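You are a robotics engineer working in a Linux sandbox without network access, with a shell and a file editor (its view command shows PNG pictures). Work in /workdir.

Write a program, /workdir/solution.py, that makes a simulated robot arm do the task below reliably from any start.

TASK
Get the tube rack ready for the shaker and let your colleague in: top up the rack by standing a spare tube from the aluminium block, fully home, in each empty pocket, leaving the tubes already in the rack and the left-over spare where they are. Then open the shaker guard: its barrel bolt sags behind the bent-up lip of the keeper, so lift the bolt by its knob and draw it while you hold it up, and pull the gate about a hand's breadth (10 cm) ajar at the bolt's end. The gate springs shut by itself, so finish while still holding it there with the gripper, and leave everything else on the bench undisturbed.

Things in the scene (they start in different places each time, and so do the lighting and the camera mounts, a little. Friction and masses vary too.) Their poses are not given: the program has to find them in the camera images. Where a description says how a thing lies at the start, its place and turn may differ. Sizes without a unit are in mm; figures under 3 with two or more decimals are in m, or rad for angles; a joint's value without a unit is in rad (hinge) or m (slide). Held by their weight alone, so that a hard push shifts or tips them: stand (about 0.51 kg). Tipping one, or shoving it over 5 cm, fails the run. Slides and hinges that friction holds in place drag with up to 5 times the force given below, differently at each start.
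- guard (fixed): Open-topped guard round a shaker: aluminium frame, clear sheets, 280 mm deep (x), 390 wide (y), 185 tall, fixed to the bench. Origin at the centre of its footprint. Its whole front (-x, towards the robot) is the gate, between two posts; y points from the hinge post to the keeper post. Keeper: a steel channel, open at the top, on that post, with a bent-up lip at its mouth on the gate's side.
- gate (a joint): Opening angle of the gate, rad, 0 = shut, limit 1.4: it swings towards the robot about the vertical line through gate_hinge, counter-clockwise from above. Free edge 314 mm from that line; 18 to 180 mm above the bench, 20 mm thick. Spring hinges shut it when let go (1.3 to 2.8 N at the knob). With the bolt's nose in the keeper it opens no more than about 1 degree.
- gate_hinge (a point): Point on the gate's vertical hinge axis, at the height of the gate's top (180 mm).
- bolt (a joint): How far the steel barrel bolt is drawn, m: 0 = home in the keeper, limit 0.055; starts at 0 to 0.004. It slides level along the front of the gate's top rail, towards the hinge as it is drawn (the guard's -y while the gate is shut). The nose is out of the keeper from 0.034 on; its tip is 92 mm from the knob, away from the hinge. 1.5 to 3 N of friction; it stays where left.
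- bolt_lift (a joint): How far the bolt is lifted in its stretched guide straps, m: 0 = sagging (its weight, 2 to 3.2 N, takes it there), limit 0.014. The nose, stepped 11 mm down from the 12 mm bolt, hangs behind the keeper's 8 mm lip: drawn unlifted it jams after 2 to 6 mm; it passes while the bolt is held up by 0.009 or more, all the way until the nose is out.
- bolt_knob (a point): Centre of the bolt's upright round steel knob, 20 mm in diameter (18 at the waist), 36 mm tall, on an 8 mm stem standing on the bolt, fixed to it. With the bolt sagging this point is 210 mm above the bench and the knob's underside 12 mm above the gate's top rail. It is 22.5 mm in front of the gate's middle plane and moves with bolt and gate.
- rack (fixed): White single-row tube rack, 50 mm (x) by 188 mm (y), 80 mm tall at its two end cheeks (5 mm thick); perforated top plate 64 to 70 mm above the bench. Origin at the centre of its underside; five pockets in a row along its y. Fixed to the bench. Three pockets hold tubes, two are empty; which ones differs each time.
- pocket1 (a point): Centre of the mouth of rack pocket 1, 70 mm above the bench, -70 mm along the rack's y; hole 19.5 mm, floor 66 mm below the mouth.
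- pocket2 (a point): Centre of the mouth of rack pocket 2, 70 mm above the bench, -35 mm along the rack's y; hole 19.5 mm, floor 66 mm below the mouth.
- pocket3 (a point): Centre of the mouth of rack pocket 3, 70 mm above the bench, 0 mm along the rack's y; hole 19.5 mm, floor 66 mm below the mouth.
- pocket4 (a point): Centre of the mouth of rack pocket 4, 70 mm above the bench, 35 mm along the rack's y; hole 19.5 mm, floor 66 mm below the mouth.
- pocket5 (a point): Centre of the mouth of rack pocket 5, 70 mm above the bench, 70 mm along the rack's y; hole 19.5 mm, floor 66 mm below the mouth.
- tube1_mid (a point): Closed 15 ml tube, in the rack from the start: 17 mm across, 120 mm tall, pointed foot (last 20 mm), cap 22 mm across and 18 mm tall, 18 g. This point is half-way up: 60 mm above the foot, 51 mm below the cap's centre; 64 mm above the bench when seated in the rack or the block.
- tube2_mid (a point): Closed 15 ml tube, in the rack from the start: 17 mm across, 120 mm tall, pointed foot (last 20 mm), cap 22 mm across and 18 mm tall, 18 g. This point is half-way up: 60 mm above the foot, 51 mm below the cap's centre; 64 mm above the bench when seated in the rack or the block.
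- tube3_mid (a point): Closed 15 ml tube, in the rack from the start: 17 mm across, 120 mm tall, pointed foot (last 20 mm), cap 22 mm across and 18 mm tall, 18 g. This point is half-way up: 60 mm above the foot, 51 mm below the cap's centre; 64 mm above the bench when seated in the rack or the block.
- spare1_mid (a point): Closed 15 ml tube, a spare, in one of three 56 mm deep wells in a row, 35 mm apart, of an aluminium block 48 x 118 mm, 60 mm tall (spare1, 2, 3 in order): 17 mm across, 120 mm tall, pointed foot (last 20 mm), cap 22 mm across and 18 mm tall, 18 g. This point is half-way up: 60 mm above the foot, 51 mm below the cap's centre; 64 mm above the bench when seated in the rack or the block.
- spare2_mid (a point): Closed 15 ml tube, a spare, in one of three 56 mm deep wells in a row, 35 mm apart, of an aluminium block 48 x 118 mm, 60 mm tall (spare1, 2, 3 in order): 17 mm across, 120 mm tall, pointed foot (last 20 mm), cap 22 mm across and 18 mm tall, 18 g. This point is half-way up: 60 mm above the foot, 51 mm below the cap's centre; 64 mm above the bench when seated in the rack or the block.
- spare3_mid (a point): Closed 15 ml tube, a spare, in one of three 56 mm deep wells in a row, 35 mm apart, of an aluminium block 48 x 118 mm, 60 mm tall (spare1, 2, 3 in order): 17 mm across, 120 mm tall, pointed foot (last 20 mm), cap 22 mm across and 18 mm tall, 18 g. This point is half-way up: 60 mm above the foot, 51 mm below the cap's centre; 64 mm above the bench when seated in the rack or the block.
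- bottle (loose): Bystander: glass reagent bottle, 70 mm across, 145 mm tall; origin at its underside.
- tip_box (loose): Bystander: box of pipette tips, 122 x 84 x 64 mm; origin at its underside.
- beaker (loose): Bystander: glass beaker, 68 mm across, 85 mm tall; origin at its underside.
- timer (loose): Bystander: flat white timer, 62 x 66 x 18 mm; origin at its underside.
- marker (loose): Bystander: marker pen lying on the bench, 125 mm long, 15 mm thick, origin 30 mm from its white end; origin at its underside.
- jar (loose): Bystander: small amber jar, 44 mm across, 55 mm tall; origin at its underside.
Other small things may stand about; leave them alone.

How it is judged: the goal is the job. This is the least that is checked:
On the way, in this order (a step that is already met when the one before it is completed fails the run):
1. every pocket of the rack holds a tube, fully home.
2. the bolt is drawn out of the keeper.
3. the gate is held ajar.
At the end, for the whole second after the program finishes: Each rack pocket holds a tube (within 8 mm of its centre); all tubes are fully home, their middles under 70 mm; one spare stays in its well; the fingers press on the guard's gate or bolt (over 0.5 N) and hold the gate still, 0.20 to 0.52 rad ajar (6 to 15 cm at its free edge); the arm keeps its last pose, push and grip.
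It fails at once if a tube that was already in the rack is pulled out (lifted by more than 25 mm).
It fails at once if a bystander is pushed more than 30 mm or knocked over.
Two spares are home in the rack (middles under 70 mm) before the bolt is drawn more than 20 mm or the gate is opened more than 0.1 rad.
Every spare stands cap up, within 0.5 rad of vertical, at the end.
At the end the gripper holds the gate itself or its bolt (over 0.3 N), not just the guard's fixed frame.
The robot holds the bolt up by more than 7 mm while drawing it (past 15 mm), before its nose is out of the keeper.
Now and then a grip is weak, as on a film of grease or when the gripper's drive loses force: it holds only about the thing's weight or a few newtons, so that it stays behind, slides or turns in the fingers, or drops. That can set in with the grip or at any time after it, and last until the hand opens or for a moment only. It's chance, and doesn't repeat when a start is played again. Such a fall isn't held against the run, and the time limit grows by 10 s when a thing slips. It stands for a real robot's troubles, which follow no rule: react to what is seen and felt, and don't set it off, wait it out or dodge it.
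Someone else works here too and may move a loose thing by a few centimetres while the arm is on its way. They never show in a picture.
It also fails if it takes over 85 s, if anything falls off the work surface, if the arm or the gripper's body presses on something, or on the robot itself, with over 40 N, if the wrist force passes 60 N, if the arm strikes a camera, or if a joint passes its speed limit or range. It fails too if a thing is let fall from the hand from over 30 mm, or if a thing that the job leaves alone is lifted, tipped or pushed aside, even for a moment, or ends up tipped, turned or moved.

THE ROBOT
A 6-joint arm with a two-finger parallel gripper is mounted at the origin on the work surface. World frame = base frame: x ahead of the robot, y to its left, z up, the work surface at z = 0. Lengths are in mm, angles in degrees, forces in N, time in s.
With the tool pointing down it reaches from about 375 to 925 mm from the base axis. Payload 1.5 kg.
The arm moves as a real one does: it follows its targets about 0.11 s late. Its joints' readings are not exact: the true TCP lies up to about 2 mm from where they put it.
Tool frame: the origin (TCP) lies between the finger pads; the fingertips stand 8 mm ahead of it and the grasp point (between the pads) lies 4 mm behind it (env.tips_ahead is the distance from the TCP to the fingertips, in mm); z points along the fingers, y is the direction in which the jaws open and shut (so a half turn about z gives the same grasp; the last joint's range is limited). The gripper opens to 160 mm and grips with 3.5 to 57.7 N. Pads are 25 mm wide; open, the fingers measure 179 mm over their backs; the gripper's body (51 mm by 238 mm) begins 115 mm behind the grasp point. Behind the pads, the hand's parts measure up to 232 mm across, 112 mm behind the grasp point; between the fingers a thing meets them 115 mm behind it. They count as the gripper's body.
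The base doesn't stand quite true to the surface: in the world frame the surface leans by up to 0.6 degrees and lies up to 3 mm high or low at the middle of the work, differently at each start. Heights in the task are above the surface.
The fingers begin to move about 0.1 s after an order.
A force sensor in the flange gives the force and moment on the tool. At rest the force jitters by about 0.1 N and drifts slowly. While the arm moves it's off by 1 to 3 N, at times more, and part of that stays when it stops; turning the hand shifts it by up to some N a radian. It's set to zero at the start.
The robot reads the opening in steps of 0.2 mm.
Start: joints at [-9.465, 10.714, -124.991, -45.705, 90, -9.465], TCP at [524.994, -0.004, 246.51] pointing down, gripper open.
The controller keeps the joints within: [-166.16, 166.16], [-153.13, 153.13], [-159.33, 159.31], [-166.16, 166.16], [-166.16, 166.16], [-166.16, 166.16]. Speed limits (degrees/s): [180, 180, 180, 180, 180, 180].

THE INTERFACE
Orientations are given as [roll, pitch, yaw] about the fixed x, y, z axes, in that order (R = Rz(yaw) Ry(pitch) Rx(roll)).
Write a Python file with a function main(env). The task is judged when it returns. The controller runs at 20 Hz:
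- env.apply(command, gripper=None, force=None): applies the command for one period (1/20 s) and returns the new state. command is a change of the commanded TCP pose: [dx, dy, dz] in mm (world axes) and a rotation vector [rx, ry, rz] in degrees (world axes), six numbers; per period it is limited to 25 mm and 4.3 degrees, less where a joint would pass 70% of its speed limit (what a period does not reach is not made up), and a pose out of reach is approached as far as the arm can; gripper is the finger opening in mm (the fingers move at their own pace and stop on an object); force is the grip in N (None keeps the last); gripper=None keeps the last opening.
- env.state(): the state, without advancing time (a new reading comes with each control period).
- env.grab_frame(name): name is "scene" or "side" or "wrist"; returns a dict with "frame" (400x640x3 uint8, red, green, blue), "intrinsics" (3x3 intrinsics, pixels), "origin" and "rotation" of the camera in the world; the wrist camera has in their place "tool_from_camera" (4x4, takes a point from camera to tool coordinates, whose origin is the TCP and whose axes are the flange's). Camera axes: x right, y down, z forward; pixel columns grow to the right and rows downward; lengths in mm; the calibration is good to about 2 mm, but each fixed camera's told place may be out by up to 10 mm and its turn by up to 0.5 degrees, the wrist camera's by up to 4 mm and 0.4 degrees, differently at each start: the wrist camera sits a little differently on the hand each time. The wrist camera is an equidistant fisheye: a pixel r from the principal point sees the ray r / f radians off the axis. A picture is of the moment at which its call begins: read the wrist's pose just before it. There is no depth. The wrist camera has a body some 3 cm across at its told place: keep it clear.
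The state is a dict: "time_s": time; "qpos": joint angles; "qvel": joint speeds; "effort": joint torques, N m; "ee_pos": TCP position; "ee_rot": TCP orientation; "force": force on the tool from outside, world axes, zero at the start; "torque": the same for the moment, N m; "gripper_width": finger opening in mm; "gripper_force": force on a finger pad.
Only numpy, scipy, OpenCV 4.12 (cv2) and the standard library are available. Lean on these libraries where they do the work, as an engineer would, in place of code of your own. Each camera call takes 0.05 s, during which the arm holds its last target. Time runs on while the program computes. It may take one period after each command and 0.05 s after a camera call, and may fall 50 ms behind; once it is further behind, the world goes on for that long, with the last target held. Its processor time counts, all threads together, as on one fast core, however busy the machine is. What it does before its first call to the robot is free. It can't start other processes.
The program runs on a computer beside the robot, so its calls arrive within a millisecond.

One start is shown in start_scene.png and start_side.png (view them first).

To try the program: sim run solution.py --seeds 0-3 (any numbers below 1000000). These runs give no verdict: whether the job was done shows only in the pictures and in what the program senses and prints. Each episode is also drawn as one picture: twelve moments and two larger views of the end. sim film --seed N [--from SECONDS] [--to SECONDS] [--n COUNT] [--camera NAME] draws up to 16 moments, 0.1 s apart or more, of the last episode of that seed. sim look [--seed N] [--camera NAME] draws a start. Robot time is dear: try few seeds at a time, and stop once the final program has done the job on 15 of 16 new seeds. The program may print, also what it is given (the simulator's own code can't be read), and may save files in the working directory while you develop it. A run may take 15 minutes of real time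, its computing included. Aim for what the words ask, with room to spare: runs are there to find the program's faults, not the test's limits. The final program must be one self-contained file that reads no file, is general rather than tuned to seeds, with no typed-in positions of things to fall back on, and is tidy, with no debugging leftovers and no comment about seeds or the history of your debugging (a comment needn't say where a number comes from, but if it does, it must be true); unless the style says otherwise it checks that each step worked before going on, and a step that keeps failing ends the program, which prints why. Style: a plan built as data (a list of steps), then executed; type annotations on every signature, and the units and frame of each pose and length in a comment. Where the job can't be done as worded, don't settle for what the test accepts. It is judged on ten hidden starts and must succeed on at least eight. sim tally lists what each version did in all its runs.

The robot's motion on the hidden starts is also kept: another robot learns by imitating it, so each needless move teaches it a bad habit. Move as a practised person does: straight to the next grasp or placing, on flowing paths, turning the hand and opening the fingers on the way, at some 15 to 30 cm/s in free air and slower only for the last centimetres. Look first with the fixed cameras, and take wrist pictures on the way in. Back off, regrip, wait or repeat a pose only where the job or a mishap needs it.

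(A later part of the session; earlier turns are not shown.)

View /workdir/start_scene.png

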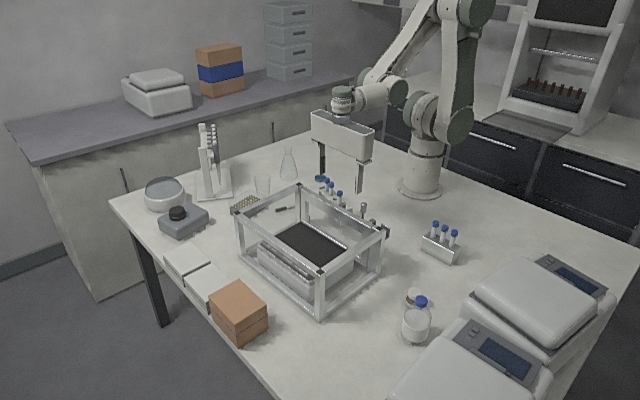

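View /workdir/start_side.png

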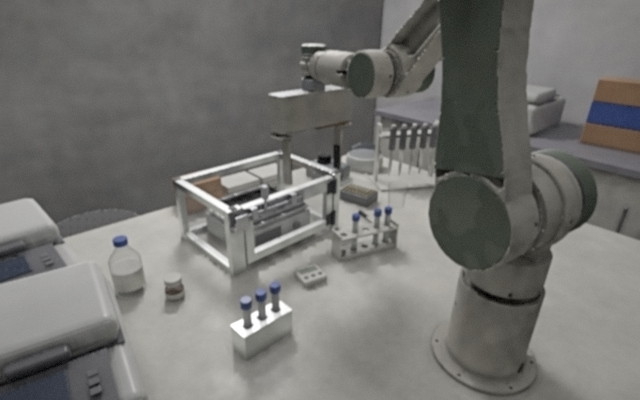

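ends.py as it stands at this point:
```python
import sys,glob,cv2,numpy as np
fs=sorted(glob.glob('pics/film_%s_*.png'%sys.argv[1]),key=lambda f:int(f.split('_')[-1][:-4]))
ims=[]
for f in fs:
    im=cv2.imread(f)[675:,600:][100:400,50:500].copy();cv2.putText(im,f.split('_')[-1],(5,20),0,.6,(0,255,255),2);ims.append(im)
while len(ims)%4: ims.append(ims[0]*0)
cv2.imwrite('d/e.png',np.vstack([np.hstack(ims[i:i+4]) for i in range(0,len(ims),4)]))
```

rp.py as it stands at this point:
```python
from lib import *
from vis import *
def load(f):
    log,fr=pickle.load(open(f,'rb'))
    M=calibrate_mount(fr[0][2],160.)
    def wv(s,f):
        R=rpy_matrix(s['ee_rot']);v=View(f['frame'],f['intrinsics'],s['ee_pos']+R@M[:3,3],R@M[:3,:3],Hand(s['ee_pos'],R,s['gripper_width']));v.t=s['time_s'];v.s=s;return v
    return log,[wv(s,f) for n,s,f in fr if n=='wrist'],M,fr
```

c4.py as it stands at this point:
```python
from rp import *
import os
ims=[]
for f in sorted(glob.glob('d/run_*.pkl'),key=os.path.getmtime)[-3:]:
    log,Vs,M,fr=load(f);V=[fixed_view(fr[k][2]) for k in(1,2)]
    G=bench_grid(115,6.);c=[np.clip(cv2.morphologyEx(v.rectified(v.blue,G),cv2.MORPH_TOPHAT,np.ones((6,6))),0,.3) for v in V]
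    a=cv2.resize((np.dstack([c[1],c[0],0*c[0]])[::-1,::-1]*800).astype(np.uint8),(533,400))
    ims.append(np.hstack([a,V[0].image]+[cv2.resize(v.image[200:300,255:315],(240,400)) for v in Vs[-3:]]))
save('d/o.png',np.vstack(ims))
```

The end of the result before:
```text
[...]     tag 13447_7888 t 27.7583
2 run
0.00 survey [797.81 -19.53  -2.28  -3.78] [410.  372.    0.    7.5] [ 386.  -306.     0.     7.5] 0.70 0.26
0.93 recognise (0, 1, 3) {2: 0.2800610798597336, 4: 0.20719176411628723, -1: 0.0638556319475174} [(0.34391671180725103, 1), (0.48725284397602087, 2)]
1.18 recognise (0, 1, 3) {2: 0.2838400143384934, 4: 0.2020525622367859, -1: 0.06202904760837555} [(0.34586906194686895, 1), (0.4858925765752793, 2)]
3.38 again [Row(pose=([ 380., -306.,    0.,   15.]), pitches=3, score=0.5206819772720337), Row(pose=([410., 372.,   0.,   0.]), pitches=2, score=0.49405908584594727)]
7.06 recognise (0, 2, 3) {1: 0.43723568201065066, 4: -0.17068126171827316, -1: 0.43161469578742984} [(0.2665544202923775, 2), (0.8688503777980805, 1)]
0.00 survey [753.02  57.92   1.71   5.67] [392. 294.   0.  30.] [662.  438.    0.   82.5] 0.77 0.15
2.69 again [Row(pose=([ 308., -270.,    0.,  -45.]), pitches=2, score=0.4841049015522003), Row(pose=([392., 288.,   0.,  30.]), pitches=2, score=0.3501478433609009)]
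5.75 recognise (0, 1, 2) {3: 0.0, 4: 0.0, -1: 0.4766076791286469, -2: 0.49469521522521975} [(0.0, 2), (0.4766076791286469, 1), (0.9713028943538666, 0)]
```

```bash
cd /workdir; grep -c -E "DBG|seed" solution.py; sim run solution.py --seeds 2000-2015 | grep -v -E "drawn|printed"; N=$(ls -t pics | head -1 | cut -d_ -f2); python3 ends.py $N; echo $N
```

View /workdir/d/e.png

```text
0
seed 2000: ran (25.89 s, 0.29 s of it while the program computed)
  peaks (forces smoothed over 0.04 s; joint_speed as a share of its limit): {'wrist_N': 11.05, 'joint_speed': 0.51}
    The rack is full and the gate is held ajar.
seed 2001: ran (26.65 s, 0.35 s of it while the program computed)
  peaks (forces smoothed over 0.04 s; joint_speed as a share of its limit): {'wrist_N': 14.55, 'joint_speed': 0.51}
    The rack is full and the gate is held ajar.
seed 2002: ran (26.42 s, 0.37 s of it while the program computed)
  peaks (forces smoothed over 0.04 s; joint_speed as a share of its limit): {'wrist_N': 18.18, 'joint_speed': 0.47}
    The rack is full and the gate is held ajar.
seed 2003: ran (9.67 s, 0.32 s of it while the program computed)
  peaks (forces smoothed over 0.04 s; joint_speed as a share of its limit): {'wrist_N': 3.09, 'joint_speed': 0.5}
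    Trying again to grip the first spare: the block has moved.
    Trying again to grip the first spare: the block has moved.
    Trying again to grip the first spare: the block has moved.
    Stopped: could not grip the first spare in 4 tries: the block has moved.
seed 2004: ran (26.38 s, 0.23 s of it while the program computed)
  peaks (forces smoothed over 0.04 s; joint_speed as a share of its limit): {'wrist_N': 14.37, 'joint_speed': 0.54}
    The rack is full and the gate is held ajar.
seed 2005: ran (26.58 s, 0.33 s of it while the program computed)
  peaks (forces smoothed over 0.04 s; joint_speed as a share of its limit): {'wrist_N': 14.05, 'joint_speed': 0.59}
    The rack is full and the gate is held ajar.
seed 2006: ran (25.57 s, 0.28 s of it while the program computed)
  peaks (forces smoothed over 0.04 s; joint_speed as a share of its limit): {'wrist_N': 12.46, 'joint_speed': 0.47}
    The rack is full and the gate is held ajar.
seed 2007: ran (25.97 s, 0.32 s of it while the program computed)
  peaks (forces smoothed over 0.04 s; joint_speed as a share of its limit): {'wrist_N': 21.08, 'joint_speed': 0.5}
    The rack is full and the gate is held ajar.
seed 2008: ran (26.44 s, 0.44 s of it while the program computed)
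  peaks (forces smoothed over 0.04 s; joint_speed as a share of its limit): {'wrist_N': 13.39, 'joint_speed': 0.6}
    The rack is full and the gate is held ajar.
seed 2009: ran (25.94 s, 0.29 s of it while the program computed)
  peaks (forces smoothed over 0.04 s; joint_speed as a share of its limit): {'wrist_N': 12.2, 'joint_speed': 0.54}
    The rack is full and the gate is held ajar.
seed 2010: ran (24.67 s, 0.28 s of it while the program computed)
  peaks (forces smoothed over 0.04 s; joint_speed as a share of its limit): {'wrist_N': 14.37, 'joint_speed': 0.53}
    The rack is full and the gate is held ajar.
seed 2011: ran (30.06 s, 0.26 s of it while the program computed)
  peaks (forces smoothed over 0.04 s; joint_speed as a share of its limit): {'wrist_N': 11.88, 'joint_speed': 0.59}
    Trying again to stand the second spare in the rack: the tube slipped out of the fingers.
    Trying again to stand the second spare in the rack: the tube slipped out of the fingers.
    The rack is full and the gate is held ajar.
seed 2012: ran (14.46 s, 0.26 s of it while the program computed)
  peaks (forces smoothed over 0.04 s; joint_speed as a share of its limit): {'wrist_N': 5.2, 'joint_speed': 0.51}
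    Trying again to stand the first spare in the rack: the tube is not in the rack.
    Stopped: a spare has fallen, and stands neither in its well nor in the rack.
seed 2013: ran (27.81 s, 0.26 s of it while the program computed)
  peaks (forces smoothed over 0.04 s; joint_speed as a share of its limit): {'wrist_N': 16.59, 'joint_speed': 0.54}
    The rack is full and the gate is held ajar.
seed 2014: ran (25.58 s, 0.28 s of it while the program computed)
  peaks (forces smoothed over 0.04 s; joint_speed as a share of its limit): {'wrist_N': 14.05, 'joint_speed': 0.53}
    The rack is full and the gate is held ajar.
seed 2015: ran (25.16 s, 0.26 s of it while the program computed)
  peaks (forces smoothed over 0.04 s; joint_speed as a share of its limit): {'wrist_N': 23.33, 'joint_speed': 0.6}
    The rack is full and the gate is held ajar.
16 run
90
```

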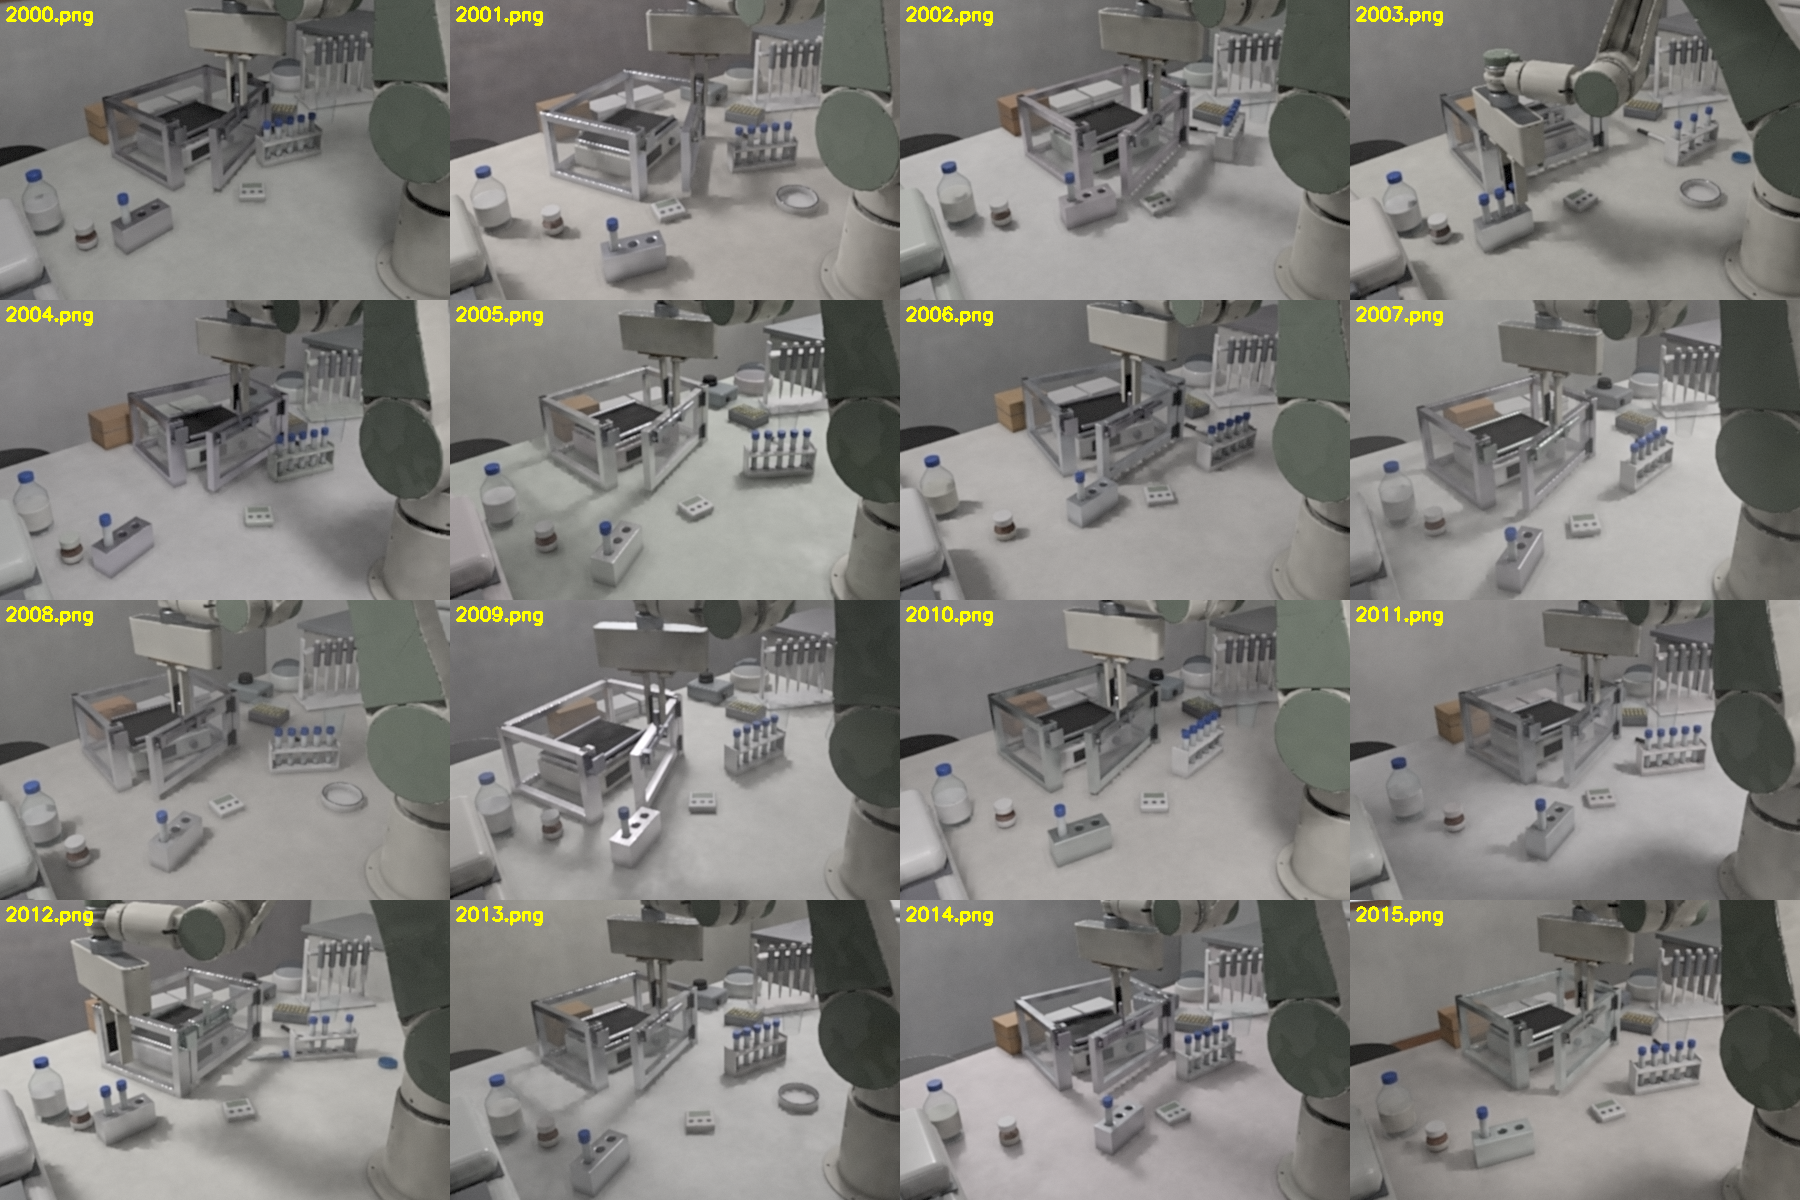

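```bash
cd /workdir; sim run dev.py --seeds 2003 | grep -v drawn; f=$(ls -t d/run_*.txt | head -1); head -14 $f; cat > c4.py <<'E'
from rp import *
import os,re
f=sorted(glob.glob('d/run_*.pkl'),key=os.path.getmtime)[-1]
log,Vs,M,fr=load(f);ims=[]
for v in [v for v in Vs if v.hand.tcp[2]<190][:7]:
    top=np.r_[v.hand.tcp[:2],124];o=silhouette(top,11,18,v.eye);print(v.t,v.hand.tcp,v.sees(o[0]).mean(),v.locate(v.blue,o,top,8,-1,.025,share=.1))
    a=cv2.resize(v.image[170:300,240:330],None,fx=3,fy=3);b=cv2.resize(np.clip(v.blue[170:300,240:330]*500+30,0,255).astype(np.uint8),None,fx=3,fy=3)
    ims.append(np.vstack([a,np.dstack([b]*3)]))
save('d/o.png',tile(ims,7))
E
python3 c4.py; sim film --seed 2012 --from 5 --to 8.5 --n 12 --camera wrist
```

View /workdir/d/o.png

```text
seed 2003: ran (9.7 s, 0.25 s of it while the program computed)
  peaks (forces smoothed over 0.04 s; joint_speed as a share of its limit): {'wrist_N': 3.1, 'joint_speed': 0.5}
  printed:
    Trying again to grip the first spare: the block has moved.
    Trying again to grip the first spare: the block has moved.
    Trying again to grip the first spare: the block has moved.
    Stopped: could not grip the first spare in 4 tries: the block has moved.
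    tag 13783_7715 t 8.25
1 run
0.00 survey [758.31  45.99  -1.88  -7.37] [470.  312.    0.   -7.5] [ 398. -276.    0.    0.] 0.83 0.61
0.00 grip the first spare
0.60 recognise (0, 2, 4) {1: 0.28892049074172976, 3: 0.42603167772293093} [(0.7149521684646607, 2)]
2.65 above [469.17 280.9  191.57] [-0.21 -0.02 25.  ] 0.00
2.85 above [471.08 284.47 172.86] [-0.06 -0.09 25.  ] 0.00
3.05 above [470.94 284.51 146.52] [-0.15 -0.38 25.  ] 0.00
3.25 above [470.57 284.32 119.13] [ 0.  0. 25.] -0.20
3.45 above [469.57 283.65 101.12] [ 0.  0. 25.] -0.40
3.45 grip the first spare
4.25 above [470.42 283.76 185.87] [ 0.17  0.27 25.  ] 0.00
4.45 above [469.71 283.98 170.91] [-0.07 -0.18 25.  ] 0.00
4.65 above [469.95 284.08 145.66] [-0.04 -0.21 25.  ] 0.00
4.85 above [469.26 283.75 118.09] [ 0.  0. 25.] -0.20
5.05 above [468.64 283.23 100.33] [ 0.  0. 25.] -0.40
2.85 [471.08 284.47 172.86] 1.0 Match(eye=array([435.89, 216.92, 367.62]), point=array([469.5 , 283.46, 124.  ]), score=0.46282944083213806)
3.05 [470.94 284.51 146.52] 1.0 Match(eye=array([435.78, 217.  , 341.29]), point=array([469.39, 283.19, 124.  ]), score=0.4429446756839752)
3.25 [470.57 284.32 119.13] 1.0 Match(eye=array([435.76, 216.96, 314.03]), point=array([469.44, 282.9 , 124.  ]), score=0.39342328906059265)
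3.45 [469.57 283.65 101.12] 1.0 Match(eye=array([435.09, 216.5 , 296.15]), point=array([469.45, 282.53, 124.  ]), score=0.39376604557037354)
4.05 [469.69 283.69 170.7 ] 1.0 Match(eye=array([433.94, 216.04, 365.32]), point=array([469.3 , 283.38, 124.  ]), score=0.4600493609905243)
4.25 [470.42 283.76 185.87] 1.0 Match(eye=array([434.04, 216.03, 380.35]), point=array([469.57, 283.63, 124.  ]), score=0.48231759667396545)
4.45 [469.71 283.98 170.91] 1.0 Match(eye=array([434.42, 216.55, 365.69]), point=array([469.39, 283.38, 124.  ]), score=0.4624953866004944)
picture: /workdir/pics/part_1_2012.png
```

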